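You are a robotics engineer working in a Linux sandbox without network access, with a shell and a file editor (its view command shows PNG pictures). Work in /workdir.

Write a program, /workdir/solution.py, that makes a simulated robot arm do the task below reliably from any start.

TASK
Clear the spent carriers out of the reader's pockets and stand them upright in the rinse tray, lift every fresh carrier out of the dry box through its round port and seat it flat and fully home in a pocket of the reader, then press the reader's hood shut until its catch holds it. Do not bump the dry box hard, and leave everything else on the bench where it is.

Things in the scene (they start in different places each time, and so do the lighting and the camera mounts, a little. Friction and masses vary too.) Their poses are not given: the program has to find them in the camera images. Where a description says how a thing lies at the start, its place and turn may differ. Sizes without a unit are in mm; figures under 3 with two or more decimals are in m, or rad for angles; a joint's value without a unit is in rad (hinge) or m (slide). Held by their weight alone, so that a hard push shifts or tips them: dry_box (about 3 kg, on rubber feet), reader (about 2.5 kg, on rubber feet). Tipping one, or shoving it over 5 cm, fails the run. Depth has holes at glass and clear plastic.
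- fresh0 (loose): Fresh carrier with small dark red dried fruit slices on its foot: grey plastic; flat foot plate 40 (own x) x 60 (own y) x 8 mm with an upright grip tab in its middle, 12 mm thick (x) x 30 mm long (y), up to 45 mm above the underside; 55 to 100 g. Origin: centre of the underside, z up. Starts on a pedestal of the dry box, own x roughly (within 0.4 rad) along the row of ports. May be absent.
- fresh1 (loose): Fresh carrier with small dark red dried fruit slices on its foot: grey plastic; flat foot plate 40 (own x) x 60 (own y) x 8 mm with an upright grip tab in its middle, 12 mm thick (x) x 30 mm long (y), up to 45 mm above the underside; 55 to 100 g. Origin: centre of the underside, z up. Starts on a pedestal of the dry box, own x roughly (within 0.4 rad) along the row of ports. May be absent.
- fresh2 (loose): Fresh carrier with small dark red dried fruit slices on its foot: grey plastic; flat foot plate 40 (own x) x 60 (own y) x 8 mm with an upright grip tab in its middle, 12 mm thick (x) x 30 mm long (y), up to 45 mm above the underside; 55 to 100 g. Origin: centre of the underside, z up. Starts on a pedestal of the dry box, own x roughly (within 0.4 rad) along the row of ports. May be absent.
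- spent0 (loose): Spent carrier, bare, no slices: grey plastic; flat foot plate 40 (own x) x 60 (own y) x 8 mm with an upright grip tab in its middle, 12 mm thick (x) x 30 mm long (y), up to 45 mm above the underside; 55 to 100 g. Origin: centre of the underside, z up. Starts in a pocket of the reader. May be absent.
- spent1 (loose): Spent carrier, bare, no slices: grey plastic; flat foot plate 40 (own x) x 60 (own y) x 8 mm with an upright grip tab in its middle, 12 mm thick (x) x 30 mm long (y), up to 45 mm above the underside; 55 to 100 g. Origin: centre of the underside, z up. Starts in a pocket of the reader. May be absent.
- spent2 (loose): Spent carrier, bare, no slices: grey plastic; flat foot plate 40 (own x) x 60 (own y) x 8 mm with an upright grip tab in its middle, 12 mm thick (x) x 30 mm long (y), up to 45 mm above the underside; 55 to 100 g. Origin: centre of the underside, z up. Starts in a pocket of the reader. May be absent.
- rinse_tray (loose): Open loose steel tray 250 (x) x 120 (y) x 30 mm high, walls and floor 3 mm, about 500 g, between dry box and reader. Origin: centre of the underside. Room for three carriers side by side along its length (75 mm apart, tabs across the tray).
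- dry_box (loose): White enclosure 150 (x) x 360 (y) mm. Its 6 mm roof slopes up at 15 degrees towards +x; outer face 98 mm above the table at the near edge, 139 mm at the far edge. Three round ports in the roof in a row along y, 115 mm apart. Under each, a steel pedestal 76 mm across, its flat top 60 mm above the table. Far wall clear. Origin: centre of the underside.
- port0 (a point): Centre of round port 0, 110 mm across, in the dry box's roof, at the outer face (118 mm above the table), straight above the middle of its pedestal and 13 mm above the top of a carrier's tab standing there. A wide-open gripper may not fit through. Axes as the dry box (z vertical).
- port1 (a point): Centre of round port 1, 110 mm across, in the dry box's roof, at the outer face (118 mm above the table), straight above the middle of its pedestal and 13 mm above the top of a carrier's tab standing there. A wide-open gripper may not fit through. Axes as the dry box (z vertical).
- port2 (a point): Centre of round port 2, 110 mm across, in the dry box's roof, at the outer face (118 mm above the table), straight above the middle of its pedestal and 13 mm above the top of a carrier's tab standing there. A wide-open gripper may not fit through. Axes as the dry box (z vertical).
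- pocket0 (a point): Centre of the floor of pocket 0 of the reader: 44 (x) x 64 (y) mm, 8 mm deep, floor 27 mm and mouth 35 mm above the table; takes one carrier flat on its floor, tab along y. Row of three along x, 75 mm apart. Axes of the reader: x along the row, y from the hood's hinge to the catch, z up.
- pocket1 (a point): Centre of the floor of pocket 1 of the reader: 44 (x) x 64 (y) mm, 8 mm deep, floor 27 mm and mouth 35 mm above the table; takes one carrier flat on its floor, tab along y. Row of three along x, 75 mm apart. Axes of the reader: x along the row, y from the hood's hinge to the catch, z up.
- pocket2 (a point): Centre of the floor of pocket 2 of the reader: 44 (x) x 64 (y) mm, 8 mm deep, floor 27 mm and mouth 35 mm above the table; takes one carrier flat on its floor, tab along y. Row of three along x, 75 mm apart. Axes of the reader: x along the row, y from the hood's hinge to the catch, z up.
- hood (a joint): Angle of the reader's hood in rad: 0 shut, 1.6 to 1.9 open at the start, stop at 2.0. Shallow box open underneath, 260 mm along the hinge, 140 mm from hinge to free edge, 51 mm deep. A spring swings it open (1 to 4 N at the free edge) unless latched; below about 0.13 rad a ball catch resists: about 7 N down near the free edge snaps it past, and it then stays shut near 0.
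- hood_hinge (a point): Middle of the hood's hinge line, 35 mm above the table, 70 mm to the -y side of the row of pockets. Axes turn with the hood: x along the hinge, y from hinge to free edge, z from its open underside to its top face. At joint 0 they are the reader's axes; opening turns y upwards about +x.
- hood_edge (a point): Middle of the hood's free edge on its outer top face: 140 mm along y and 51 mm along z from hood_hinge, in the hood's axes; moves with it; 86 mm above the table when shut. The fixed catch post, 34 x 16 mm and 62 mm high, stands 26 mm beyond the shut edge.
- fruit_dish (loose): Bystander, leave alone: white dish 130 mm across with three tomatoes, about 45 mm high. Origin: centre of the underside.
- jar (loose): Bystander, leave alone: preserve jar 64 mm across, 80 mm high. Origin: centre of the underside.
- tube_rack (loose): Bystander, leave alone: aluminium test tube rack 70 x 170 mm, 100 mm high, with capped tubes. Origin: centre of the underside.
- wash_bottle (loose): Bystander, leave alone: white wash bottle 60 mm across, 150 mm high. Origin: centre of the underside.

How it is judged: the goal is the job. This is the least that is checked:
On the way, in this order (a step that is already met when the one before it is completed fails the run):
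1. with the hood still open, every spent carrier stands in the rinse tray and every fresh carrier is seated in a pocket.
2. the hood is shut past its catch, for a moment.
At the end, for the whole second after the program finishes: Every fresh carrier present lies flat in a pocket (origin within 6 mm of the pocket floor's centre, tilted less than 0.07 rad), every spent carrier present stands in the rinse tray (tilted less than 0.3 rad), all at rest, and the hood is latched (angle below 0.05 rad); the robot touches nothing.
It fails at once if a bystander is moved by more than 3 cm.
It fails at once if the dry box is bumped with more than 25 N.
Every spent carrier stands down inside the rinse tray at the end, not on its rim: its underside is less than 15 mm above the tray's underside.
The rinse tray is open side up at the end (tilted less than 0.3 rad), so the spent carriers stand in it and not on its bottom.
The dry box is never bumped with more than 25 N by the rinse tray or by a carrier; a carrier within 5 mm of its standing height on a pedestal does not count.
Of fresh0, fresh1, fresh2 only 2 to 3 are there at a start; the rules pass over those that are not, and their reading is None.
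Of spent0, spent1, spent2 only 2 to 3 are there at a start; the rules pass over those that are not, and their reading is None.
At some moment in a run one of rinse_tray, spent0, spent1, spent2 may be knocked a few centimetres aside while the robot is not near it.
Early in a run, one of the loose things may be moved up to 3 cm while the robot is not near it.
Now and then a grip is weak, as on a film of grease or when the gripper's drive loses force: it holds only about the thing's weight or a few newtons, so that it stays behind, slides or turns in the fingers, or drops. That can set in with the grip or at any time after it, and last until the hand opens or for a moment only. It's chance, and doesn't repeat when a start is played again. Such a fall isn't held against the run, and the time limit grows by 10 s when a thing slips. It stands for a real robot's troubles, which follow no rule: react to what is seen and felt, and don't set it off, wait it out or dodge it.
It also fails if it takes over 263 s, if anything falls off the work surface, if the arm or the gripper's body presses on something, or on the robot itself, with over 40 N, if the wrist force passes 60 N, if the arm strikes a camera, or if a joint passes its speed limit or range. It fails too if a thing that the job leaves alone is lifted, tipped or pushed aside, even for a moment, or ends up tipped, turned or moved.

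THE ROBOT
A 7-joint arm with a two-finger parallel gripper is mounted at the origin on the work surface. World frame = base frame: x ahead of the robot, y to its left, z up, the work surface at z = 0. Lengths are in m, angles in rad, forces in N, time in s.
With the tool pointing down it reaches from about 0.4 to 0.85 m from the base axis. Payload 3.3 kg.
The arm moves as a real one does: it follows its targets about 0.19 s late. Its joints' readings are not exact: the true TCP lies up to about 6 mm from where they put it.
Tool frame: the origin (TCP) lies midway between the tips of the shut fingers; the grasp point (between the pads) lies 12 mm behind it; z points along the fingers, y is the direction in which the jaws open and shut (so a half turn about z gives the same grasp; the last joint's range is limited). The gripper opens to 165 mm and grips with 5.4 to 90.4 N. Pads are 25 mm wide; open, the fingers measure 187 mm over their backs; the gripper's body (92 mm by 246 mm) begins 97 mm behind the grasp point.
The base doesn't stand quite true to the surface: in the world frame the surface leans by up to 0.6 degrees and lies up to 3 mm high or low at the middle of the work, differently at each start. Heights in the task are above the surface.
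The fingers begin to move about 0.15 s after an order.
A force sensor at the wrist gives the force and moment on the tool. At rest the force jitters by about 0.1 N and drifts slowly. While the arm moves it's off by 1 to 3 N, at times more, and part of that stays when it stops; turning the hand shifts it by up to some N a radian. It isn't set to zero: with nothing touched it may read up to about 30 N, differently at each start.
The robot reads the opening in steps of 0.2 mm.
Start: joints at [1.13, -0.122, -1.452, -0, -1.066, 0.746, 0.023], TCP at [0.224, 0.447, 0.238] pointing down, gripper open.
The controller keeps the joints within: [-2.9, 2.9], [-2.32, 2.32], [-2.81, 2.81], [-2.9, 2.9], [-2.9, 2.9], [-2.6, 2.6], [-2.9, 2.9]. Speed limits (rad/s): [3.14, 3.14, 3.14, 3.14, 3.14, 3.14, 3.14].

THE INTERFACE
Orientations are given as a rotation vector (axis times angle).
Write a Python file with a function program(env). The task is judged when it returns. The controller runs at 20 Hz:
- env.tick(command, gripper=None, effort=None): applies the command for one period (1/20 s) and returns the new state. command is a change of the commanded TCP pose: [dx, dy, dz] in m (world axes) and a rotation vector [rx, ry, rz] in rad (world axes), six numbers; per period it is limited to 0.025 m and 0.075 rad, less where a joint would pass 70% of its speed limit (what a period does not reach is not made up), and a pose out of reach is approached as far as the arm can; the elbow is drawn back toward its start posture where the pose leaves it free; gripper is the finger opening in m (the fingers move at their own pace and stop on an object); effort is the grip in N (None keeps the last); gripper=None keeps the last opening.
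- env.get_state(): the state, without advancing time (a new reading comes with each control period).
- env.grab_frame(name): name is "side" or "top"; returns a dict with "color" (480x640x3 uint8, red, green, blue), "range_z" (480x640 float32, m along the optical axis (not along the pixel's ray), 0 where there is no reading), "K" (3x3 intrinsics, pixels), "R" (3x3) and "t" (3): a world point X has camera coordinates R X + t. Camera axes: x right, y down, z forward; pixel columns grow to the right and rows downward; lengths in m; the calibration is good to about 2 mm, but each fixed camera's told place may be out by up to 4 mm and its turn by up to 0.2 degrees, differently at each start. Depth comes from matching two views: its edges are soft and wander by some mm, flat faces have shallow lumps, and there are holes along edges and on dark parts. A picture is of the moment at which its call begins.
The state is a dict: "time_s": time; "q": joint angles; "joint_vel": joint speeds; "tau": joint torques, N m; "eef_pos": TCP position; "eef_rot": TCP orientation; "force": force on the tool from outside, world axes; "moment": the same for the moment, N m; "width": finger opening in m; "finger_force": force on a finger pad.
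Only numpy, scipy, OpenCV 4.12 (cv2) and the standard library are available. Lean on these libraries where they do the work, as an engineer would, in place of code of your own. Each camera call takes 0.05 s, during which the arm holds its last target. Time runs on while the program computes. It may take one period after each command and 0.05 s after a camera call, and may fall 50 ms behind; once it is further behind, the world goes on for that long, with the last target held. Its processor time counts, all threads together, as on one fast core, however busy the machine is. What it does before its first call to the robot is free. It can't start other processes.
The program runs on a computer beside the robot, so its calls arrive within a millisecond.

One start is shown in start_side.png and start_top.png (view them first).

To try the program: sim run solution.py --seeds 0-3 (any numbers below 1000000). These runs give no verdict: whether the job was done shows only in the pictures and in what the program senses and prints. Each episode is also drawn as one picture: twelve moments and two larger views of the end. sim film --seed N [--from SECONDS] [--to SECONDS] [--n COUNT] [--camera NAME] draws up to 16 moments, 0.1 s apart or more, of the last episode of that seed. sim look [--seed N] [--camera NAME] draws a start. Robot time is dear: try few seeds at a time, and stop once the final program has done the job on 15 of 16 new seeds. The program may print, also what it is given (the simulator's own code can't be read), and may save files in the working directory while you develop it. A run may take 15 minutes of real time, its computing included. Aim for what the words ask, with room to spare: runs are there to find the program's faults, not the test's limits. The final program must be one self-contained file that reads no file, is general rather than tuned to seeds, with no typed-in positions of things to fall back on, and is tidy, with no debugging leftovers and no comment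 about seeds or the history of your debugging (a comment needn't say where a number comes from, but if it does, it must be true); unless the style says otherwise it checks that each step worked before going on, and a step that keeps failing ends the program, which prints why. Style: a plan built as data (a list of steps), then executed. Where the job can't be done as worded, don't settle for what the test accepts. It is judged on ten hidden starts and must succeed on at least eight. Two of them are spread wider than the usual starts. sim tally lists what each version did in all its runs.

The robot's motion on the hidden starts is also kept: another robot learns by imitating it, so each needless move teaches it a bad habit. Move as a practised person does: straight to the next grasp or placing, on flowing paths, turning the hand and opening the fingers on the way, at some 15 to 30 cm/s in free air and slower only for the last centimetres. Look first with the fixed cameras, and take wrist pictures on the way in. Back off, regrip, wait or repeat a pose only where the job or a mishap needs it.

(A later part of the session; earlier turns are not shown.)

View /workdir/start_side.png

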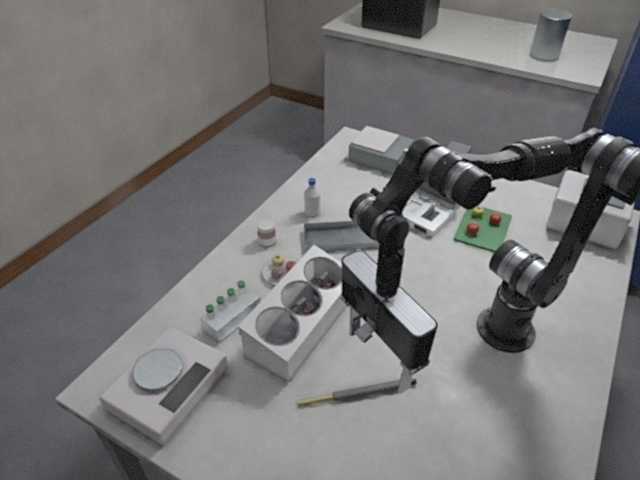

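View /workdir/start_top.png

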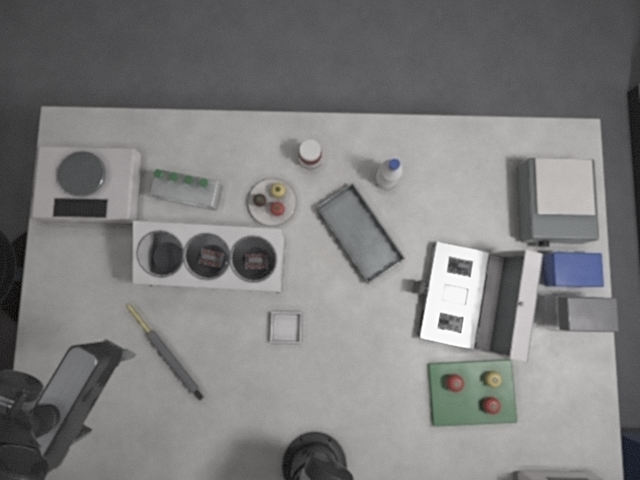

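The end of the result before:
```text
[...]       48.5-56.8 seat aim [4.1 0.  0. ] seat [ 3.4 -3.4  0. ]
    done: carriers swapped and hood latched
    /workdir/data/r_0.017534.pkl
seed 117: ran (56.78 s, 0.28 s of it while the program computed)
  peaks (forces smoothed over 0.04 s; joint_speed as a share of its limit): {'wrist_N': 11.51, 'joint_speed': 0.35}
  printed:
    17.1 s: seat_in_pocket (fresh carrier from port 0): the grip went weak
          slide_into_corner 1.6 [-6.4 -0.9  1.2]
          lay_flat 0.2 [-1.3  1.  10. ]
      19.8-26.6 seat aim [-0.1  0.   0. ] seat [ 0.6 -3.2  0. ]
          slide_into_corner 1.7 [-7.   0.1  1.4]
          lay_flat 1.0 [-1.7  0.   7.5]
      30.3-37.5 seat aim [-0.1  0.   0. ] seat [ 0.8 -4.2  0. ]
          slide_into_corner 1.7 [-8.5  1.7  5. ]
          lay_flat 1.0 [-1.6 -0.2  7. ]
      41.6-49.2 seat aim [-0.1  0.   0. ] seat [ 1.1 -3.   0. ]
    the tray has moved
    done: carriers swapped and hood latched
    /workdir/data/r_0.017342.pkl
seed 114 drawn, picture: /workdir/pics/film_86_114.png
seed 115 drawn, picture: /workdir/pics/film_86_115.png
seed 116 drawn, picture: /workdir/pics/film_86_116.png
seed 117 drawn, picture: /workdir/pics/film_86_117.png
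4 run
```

```bash
cd /workdir && awk 'length>120' solution.py; grep -niE "seed|debug|todo|pickle|open\(" solution.py; python3 - <<'E'
import ast,re
s=open('solution.py').read();t=ast.parse(s)
names=set()
for n in ast.walk(t):
    if isinstance(n,(ast.FunctionDef,ast.ClassDef)):names.add(n.name)
    if isinstance(n,ast.Name) and isinstance(n.ctx,ast.Store):names.add(n.id)
    if isinstance(n,ast.Attribute) and isinstance(n.ctx,ast.Store):names.add(n.attr)
    if isinstance(n,ast.alias):names.add(n.asname or n.name)
print([n for n in names if len(re.findall(r'\b'+n+r'\b',s))<2])
E
md5sum solution.py; sim run solution.py --seeds 200-203 2>&1 | tee final.log
```

```text
['program']
a9cacadd09684b48ad966def65bc2e44  solution.py
seed 200: ran (54.73 s, 0.17 s of it while the program computed)
  peaks (forces smoothed over 0.04 s; joint_speed as a share of its limit): {'wrist_N': 16.29, 'joint_speed': 0.4}
  printed:
    the tray has moved
    done: carriers swapped and hood latched
seed 201: ran (45.18 s, 0.18 s of it while the program computed)
  peaks (forces smoothed over 0.04 s; joint_speed as a share of its limit): {'wrist_N': 14.25, 'joint_speed': 0.41}
  printed:
    done: carriers swapped and hood latched
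seed 202: ran (42.61 s, 0.16 s of it while the program computed)
  peaks (forces smoothed over 0.04 s; joint_speed as a share of its limit): {'wrist_N': 13.03, 'joint_speed': 0.32}
  printed:
    the tray has moved
    done: carriers swapped and hood latched
seed 203: ran (45.39 s, 0.14 s of it while the program computed)
  peaks (forces smoothed over 0.04 s; joint_speed as a share of its limit): {'wrist_N': 13.85, 'joint_speed': 0.39}
  printed:
    done: carriers swapped and hood latched
seed 200 drawn, picture: /workdir/pics/film_90_200.png
seed 201 drawn, picture: /workdir/pics/film_90_201.png
seed 202 drawn, picture: /workdir/pics/film_90_202.png
seed 203 drawn, picture: /workdir/pics/film_90_203.png
4 run
```

View /workdir/pics/film_90_200.png

```bash
cd /workdir && sim film --seed 200 --from 50 --to 50.2 --n 1 --camera top; sim film --help
```

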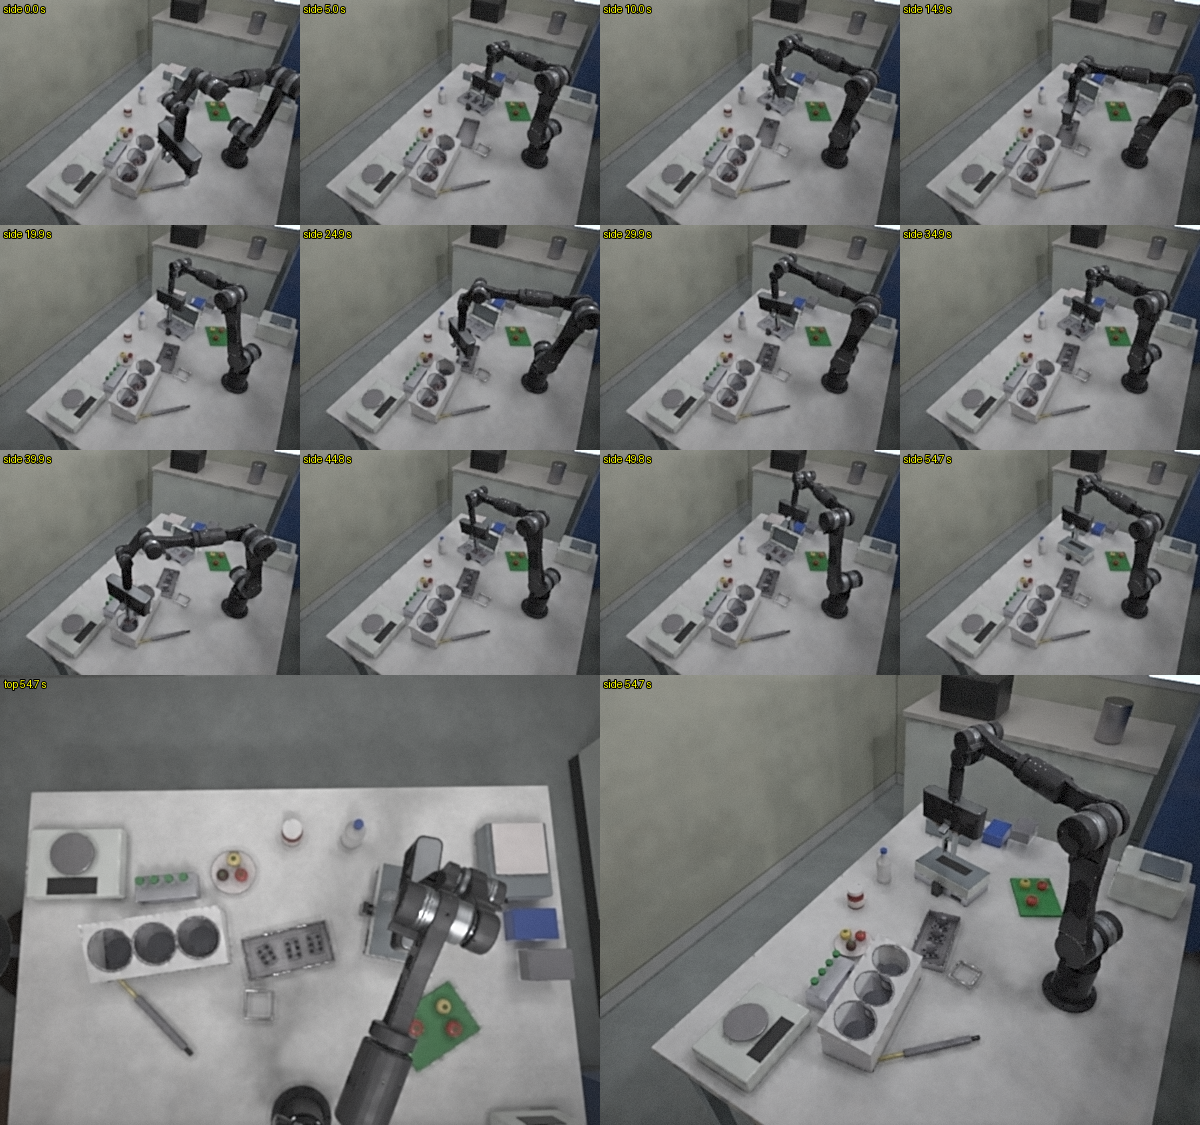

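```text
picture: /workdir/pics/part_2_200.png
usage: sim film [-h] [--seed SEED] [--from START] [--to STOP] [--n N]
                [--camera CAMERA]

options:
  -h, --help       show this help message and exit
  --seed SEED
  --from START
  --to STOP
  --n N
  --camera CAMERA
```

```bash
cd /workdir && sim run solution.py --seeds 204-207 2>&1 | tee -a final.log | grep -v drawn
cat > chk.py <<'E'
import sys,re,subprocess,cv2,numpy as np,glob
log=open('final.log').read();rows=[]
for s in sys.argv[1:]:
    T=float(re.findall(rf'seed {s}: \w+ \(([\d.]+) s',log)[-1])
    o=subprocess.run(f'sim film --seed {s} --from {T-5.3:.1f} --to {T-5.1:.1f} --n 1 --camera top',shell=True,capture_output=True,text=True).stdout
    a=cv2.imread(o.split()[-1]);print(a.shape)
    a=cv2.resize(a,(640,480),interpolation=cv2.INTER_CUBIC) if abs(a.shape[1]/a.shape[0]-4/3)<.02 else a
    f=cv2.imread(re.findall(rf'seed {s} drawn, picture: (\S+)',log)[-1])
    a=cv2.resize(a[140:370,60:520],None,fx=2,fy=2,interpolation=cv2.INTER_CUBIC)
    b=cv2.resize(f[780:1087,780:1087],(460,460),interpolation=cv2.INTER_CUBIC)
    r=np.hstack([a,b]);cv2.putText(r,s,(5,25),0,1,(0,0,255),2);rows.append(r)
cv2.imwrite('m0.png',np.vstack(rows))
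E
python3 -c "import cv2;print(cv2.imread('/workdir/pics/part_2_200.png').shape)"; python3 chk.py 200 201 202 203
```

View /workdir/m0.png

```text
seed 204: ran (61.18 s, 0.18 s of it while the program computed)
  peaks (forces smoothed over 0.04 s; joint_speed as a share of its limit): {'wrist_N': 11.46, 'joint_speed': 0.33}
  printed:
    5.1 s: stand_in_tray (spent carrier from pocket 1): the grip went weak
    14.8 s: stand_in_tray (spent carrier from pocket 2): the grip went weak
    the tray has moved
    done: carriers swapped and hood latched
seed 205: ran (44.99 s, 0.19 s of it while the program computed)
  peaks (forces smoothed over 0.04 s; joint_speed as a share of its limit): {'wrist_N': 13.24, 'joint_speed': 0.25}
  printed:
    the tray has moved
    done: carriers swapped and hood latched
seed 206: ran (53.93 s, 0.38 s of it while the program computed)
  peaks (forces smoothed over 0.04 s; joint_speed as a share of its limit): {'wrist_N': 12.63, 'joint_speed': 0.32}
  printed:
    8.1 s: stand_in_tray (spent carrier from pocket 0): the grip went weak
    done: carriers swapped and hood latched
seed 207: ran (55.48 s, 0.17 s of it while the program computed)
  peaks (forces smoothed over 0.04 s; joint_speed as a share of its limit): {'wrist_N': 10.46, 'joint_speed': 0.29}
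  printed:
    done: carriers swapped and hood latched
4 run
(450, 1200, 3)
(450, 1200, 3)
(450, 1200, 3)
(450, 1200, 3)
(450, 1200, 3)
```

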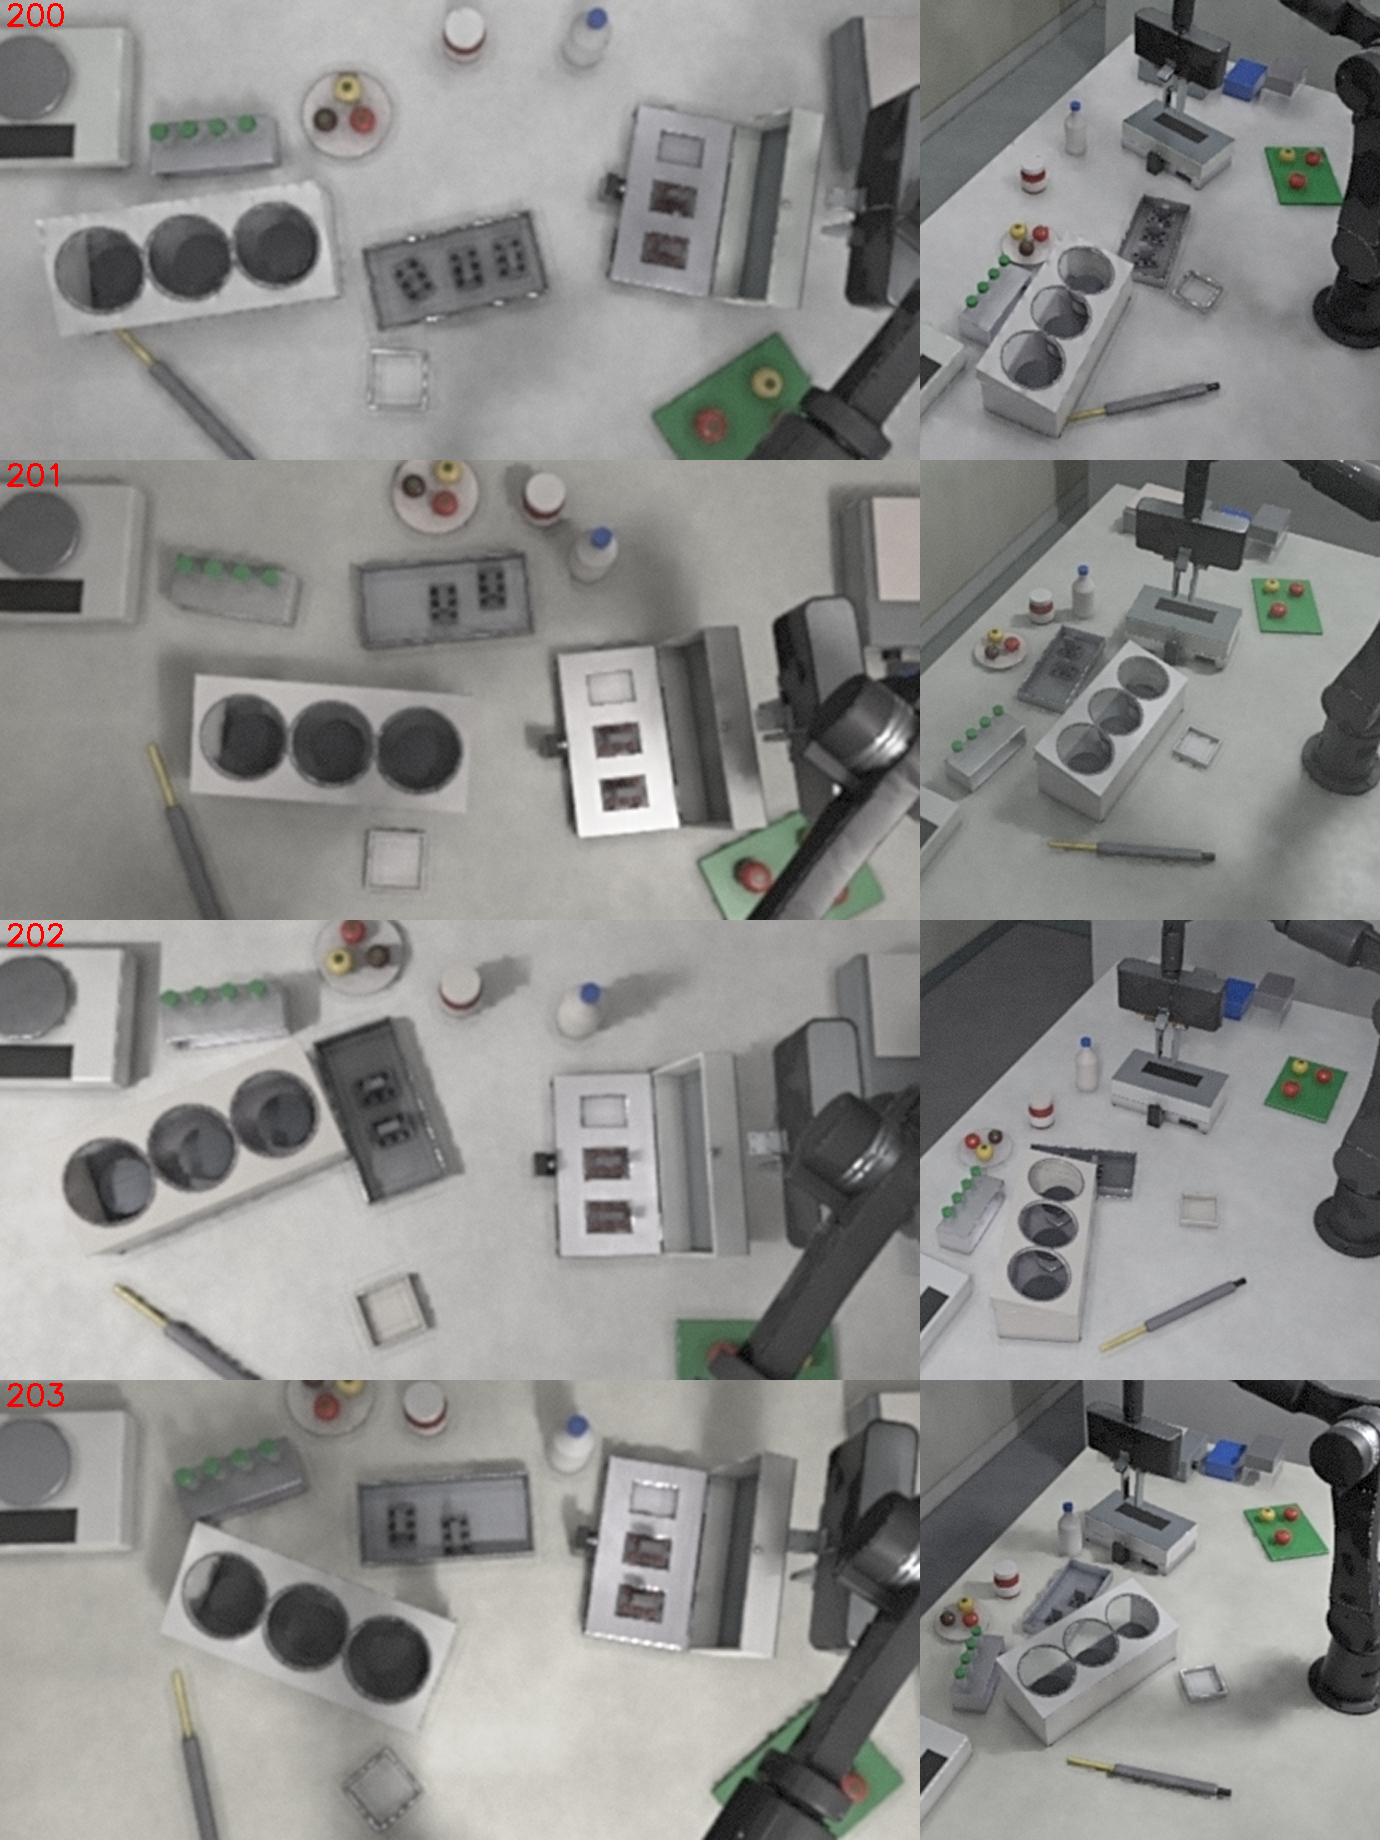

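```bash
cd /workdir && python3 chk.py 204 205 206 207 >/dev/null; cp $(sim film --seed 202 --from 0 --to 30 --n 16 --camera top | awk '{print $NF}') m1.png; sim run solution.py --seeds 208-211 2>&1 | tee -a final.log | grep -v drawn
```

View /workdir/m0.png

View /workdir/m1.png

```text
seed 208: ran (58.26 s, 0.16 s of it while the program computed)
  peaks (forces smoothed over 0.04 s; joint_speed as a share of its limit): {'wrist_N': 10.71, 'joint_speed': 0.38}
  printed:
    20.5 s: stand_in_tray (spent carrier from pocket 2): the grip went weak
    27.9 s: seat_in_pocket (fresh carrier from port 0): the grip went weak
    the tray has moved
    the tray has moved
    done: carriers swapped and hood latched
seed 209: ran (51.55 s, 0.15 s of it while the program computed)
  peaks (forces smoothed over 0.04 s; joint_speed as a share of its limit): {'wrist_N': 16.69, 'joint_speed': 0.34}
  printed:
    the tray has moved
    6.4 s: stand_in_tray (spent carrier from pocket 0): the grip went weak
    done: carriers swapped and hood latched
seed 210: ran (71.26 s, 0.41 s of it while the program computed)
  peaks (forces smoothed over 0.04 s; joint_speed as a share of its limit): {'wrist_N': 11.0, 'joint_speed': 0.36}
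  printed:
    5.0 s: stand_in_tray (spent carrier from pocket 0): the grip went weak
    31.5 s: seat_in_pocket (fresh carrier from port 1): the grip went weak
    48.5 s: seat_in_pocket (fresh carrier from port 2): the grip went weak
    done: carriers swapped and hood latched
seed 211: ran (57.62 s, 0.17 s of it while the program computed)
  peaks (forces smoothed over 0.04 s; joint_speed as a share of its limit): {'wrist_N': 14.21, 'joint_speed': 0.38}
  printed:
    done: carriers swapped and hood latched
4 run
```

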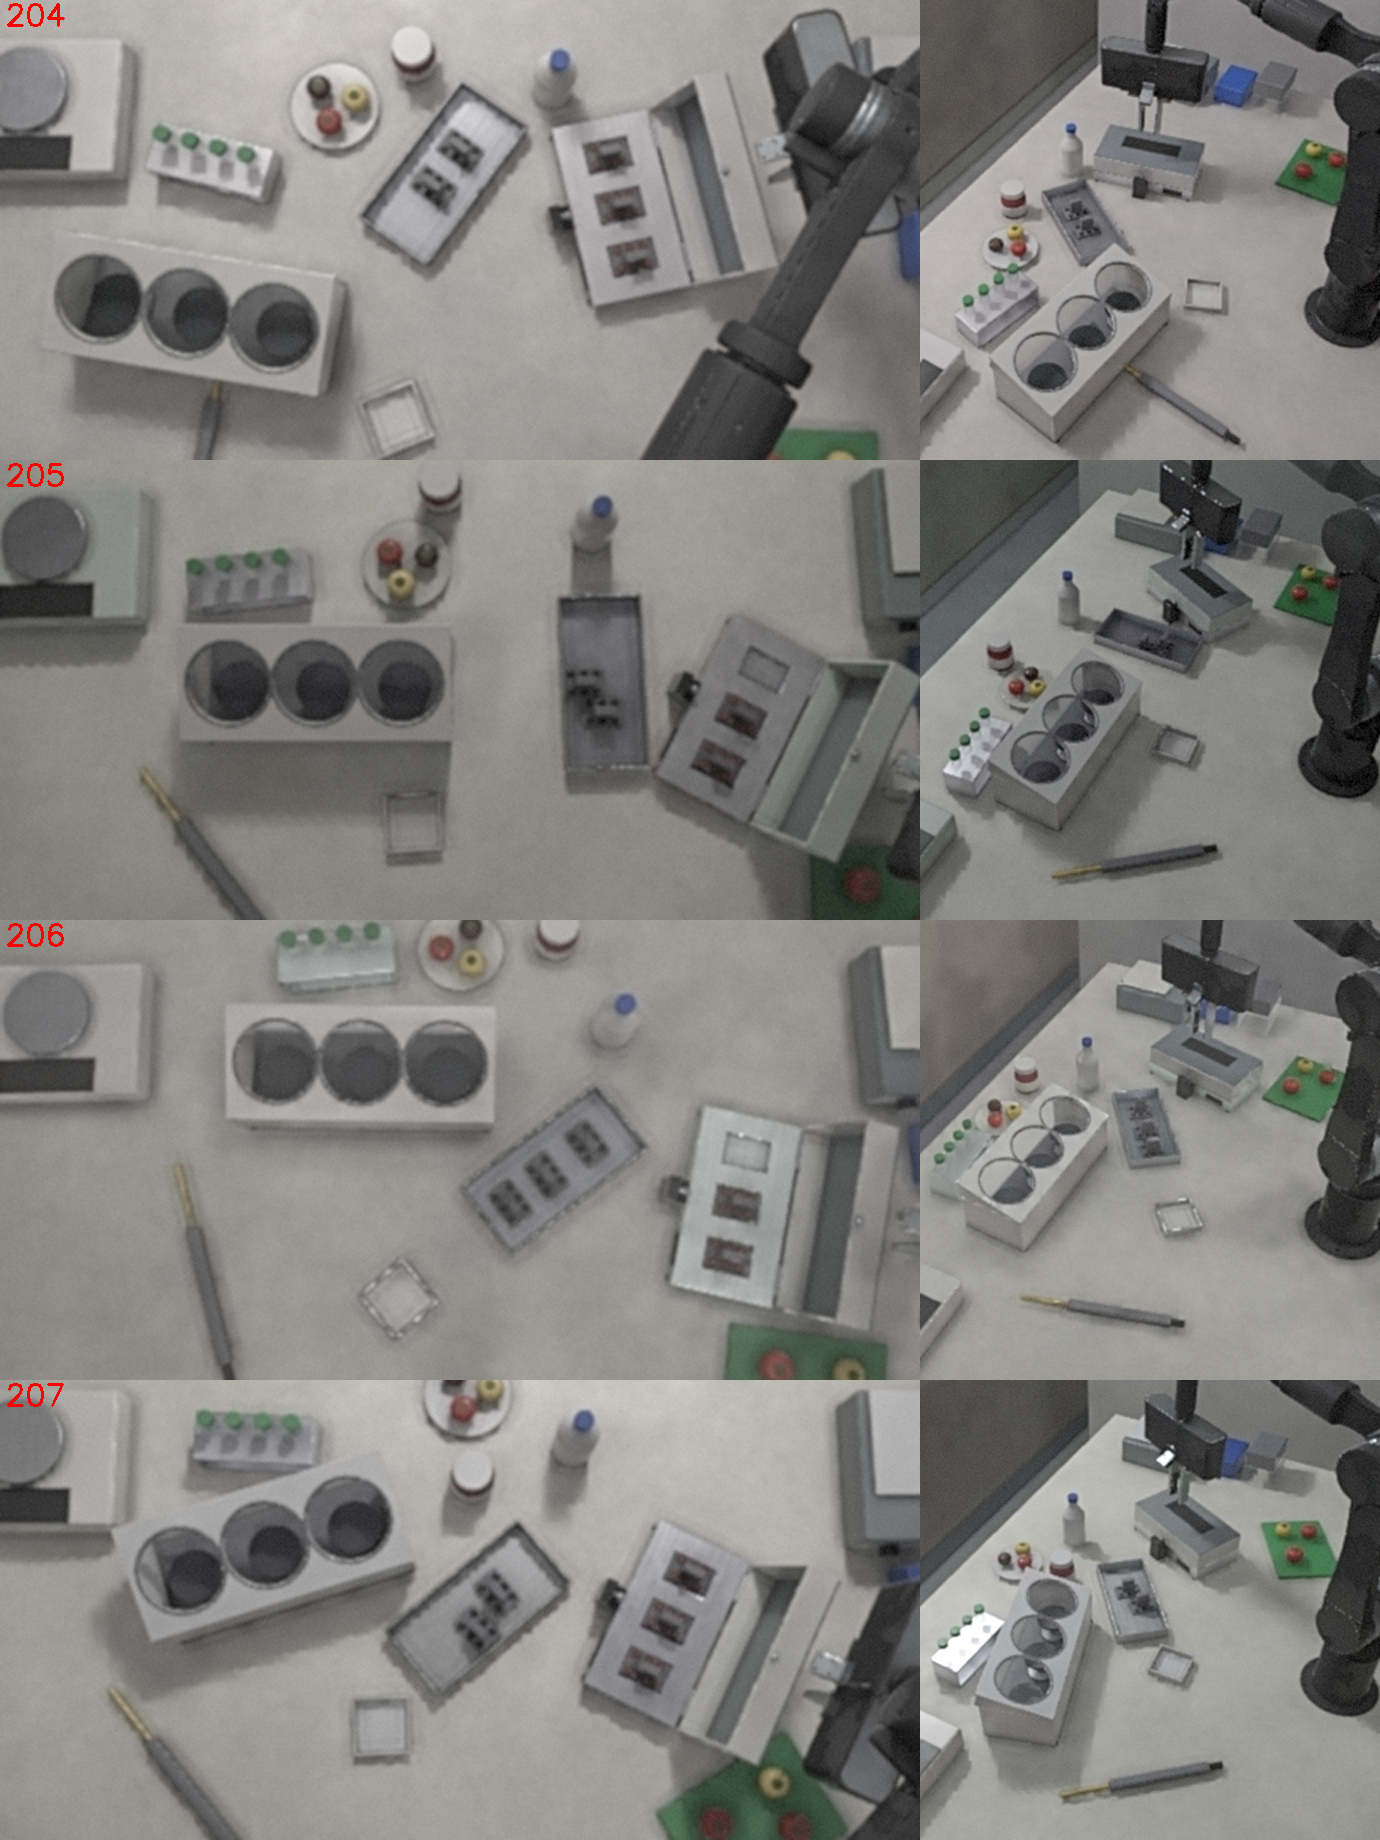

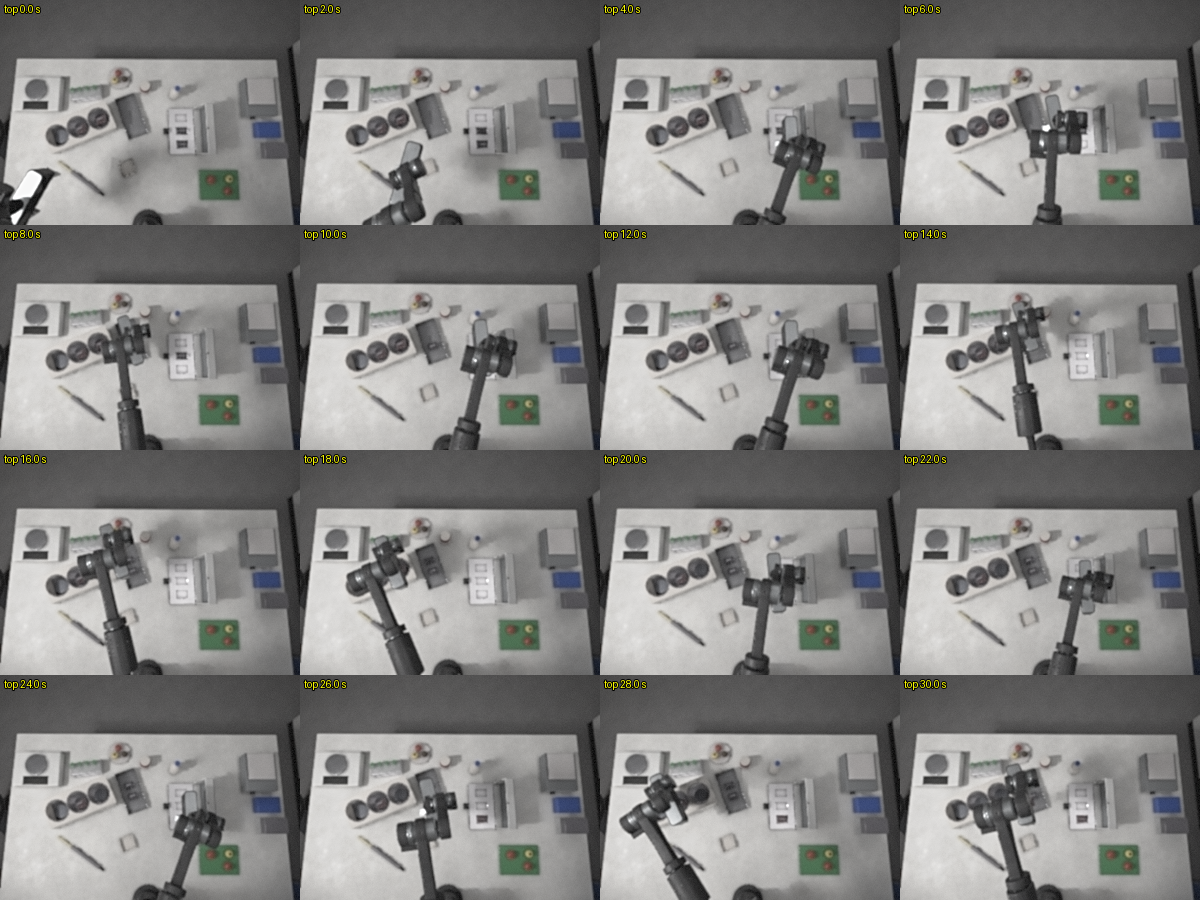

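```bash
cd /workdir && python3 chk.py 208 209 210 211 >/dev/null; sim run solution.py --seeds 212-215 2>&1 | tee -a final.log | grep -v drawn
cat > zm.py <<'E'
import subprocess,cv2,numpy as np
def fr(s,t,cam='top'):
    o=subprocess.run(f'sim film --seed {s} --from {t:.1f} --to {t+.2:.1f} --n 1 --camera {cam}',shell=True,capture_output=True,text=True).stdout
    return cv2.imread(o.split()[-1])[:,:600]
def cut(im,x,y,r,lab,n=320):
    a=cv2.resize(im[y-r:y+r,x-r:x+r],(n,n),interpolation=cv2.INTER_CUBIC);a=cv2.normalize(a,None,0,255,cv2.NORM_MINMAX);cv2.putText(a,lab,(5,20),0,.6,(0,0,255),2);return a
if __name__=='__main__':
    r1=[cut(fr(202,t),260,235,70,f'202 {t}') for t in (0,4,11,22,37)]
    r2=[cut(fr(205,t),362,252,60,f'205 {t}') for t in (0,4,11,18.5,39)]
    r3=[cut(fr(205,t,'side'),332,225,45,f'205 {t}') for t in (0,4,11,24,44)]
    cv2.imwrite('m1.png',np.vstack([np.hstack(r) for r in (r1,r2,r3)]))
E
python3 zm.py
```

View /workdir/m0.png

View /workdir/m1.png

```text
seed 212: ran (49.53 s, 0.17 s of it while the program computed)
  peaks (forces smoothed over 0.04 s; joint_speed as a share of its limit): {'wrist_N': 11.27, 'joint_speed': 0.41}
  printed:
    the tray has moved
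    done: carriers swapped and hood latched
seed 213: ran (55.31 s, 0.16 s of it while the program computed)
  peaks (forces smoothed over 0.04 s; joint_speed as a share of its limit): {'wrist_N': 12.67, 'joint_speed': 0.35}
  printed:
    the tray has moved
    done: carriers swapped and hood latched
seed 214: ran (52.55 s, 0.4 s of it while the program computed)
  peaks (forces smoothed over 0.04 s; joint_speed as a share of its limit): {'wrist_N': 13.28, 'joint_speed': 0.29}
  printed:
    21.0 s: seat_in_pocket (fresh carrier from port 0): the grip went weak
    done: carriers swapped and hood latched
seed 215: ran (57.62 s, 0.17 s of it while the program computed)
  peaks (forces smoothed over 0.04 s; joint_speed as a share of its limit): {'wrist_N': 11.41, 'joint_speed': 0.33}
  printed:
    done: carriers swapped and hood latched
4 run
```

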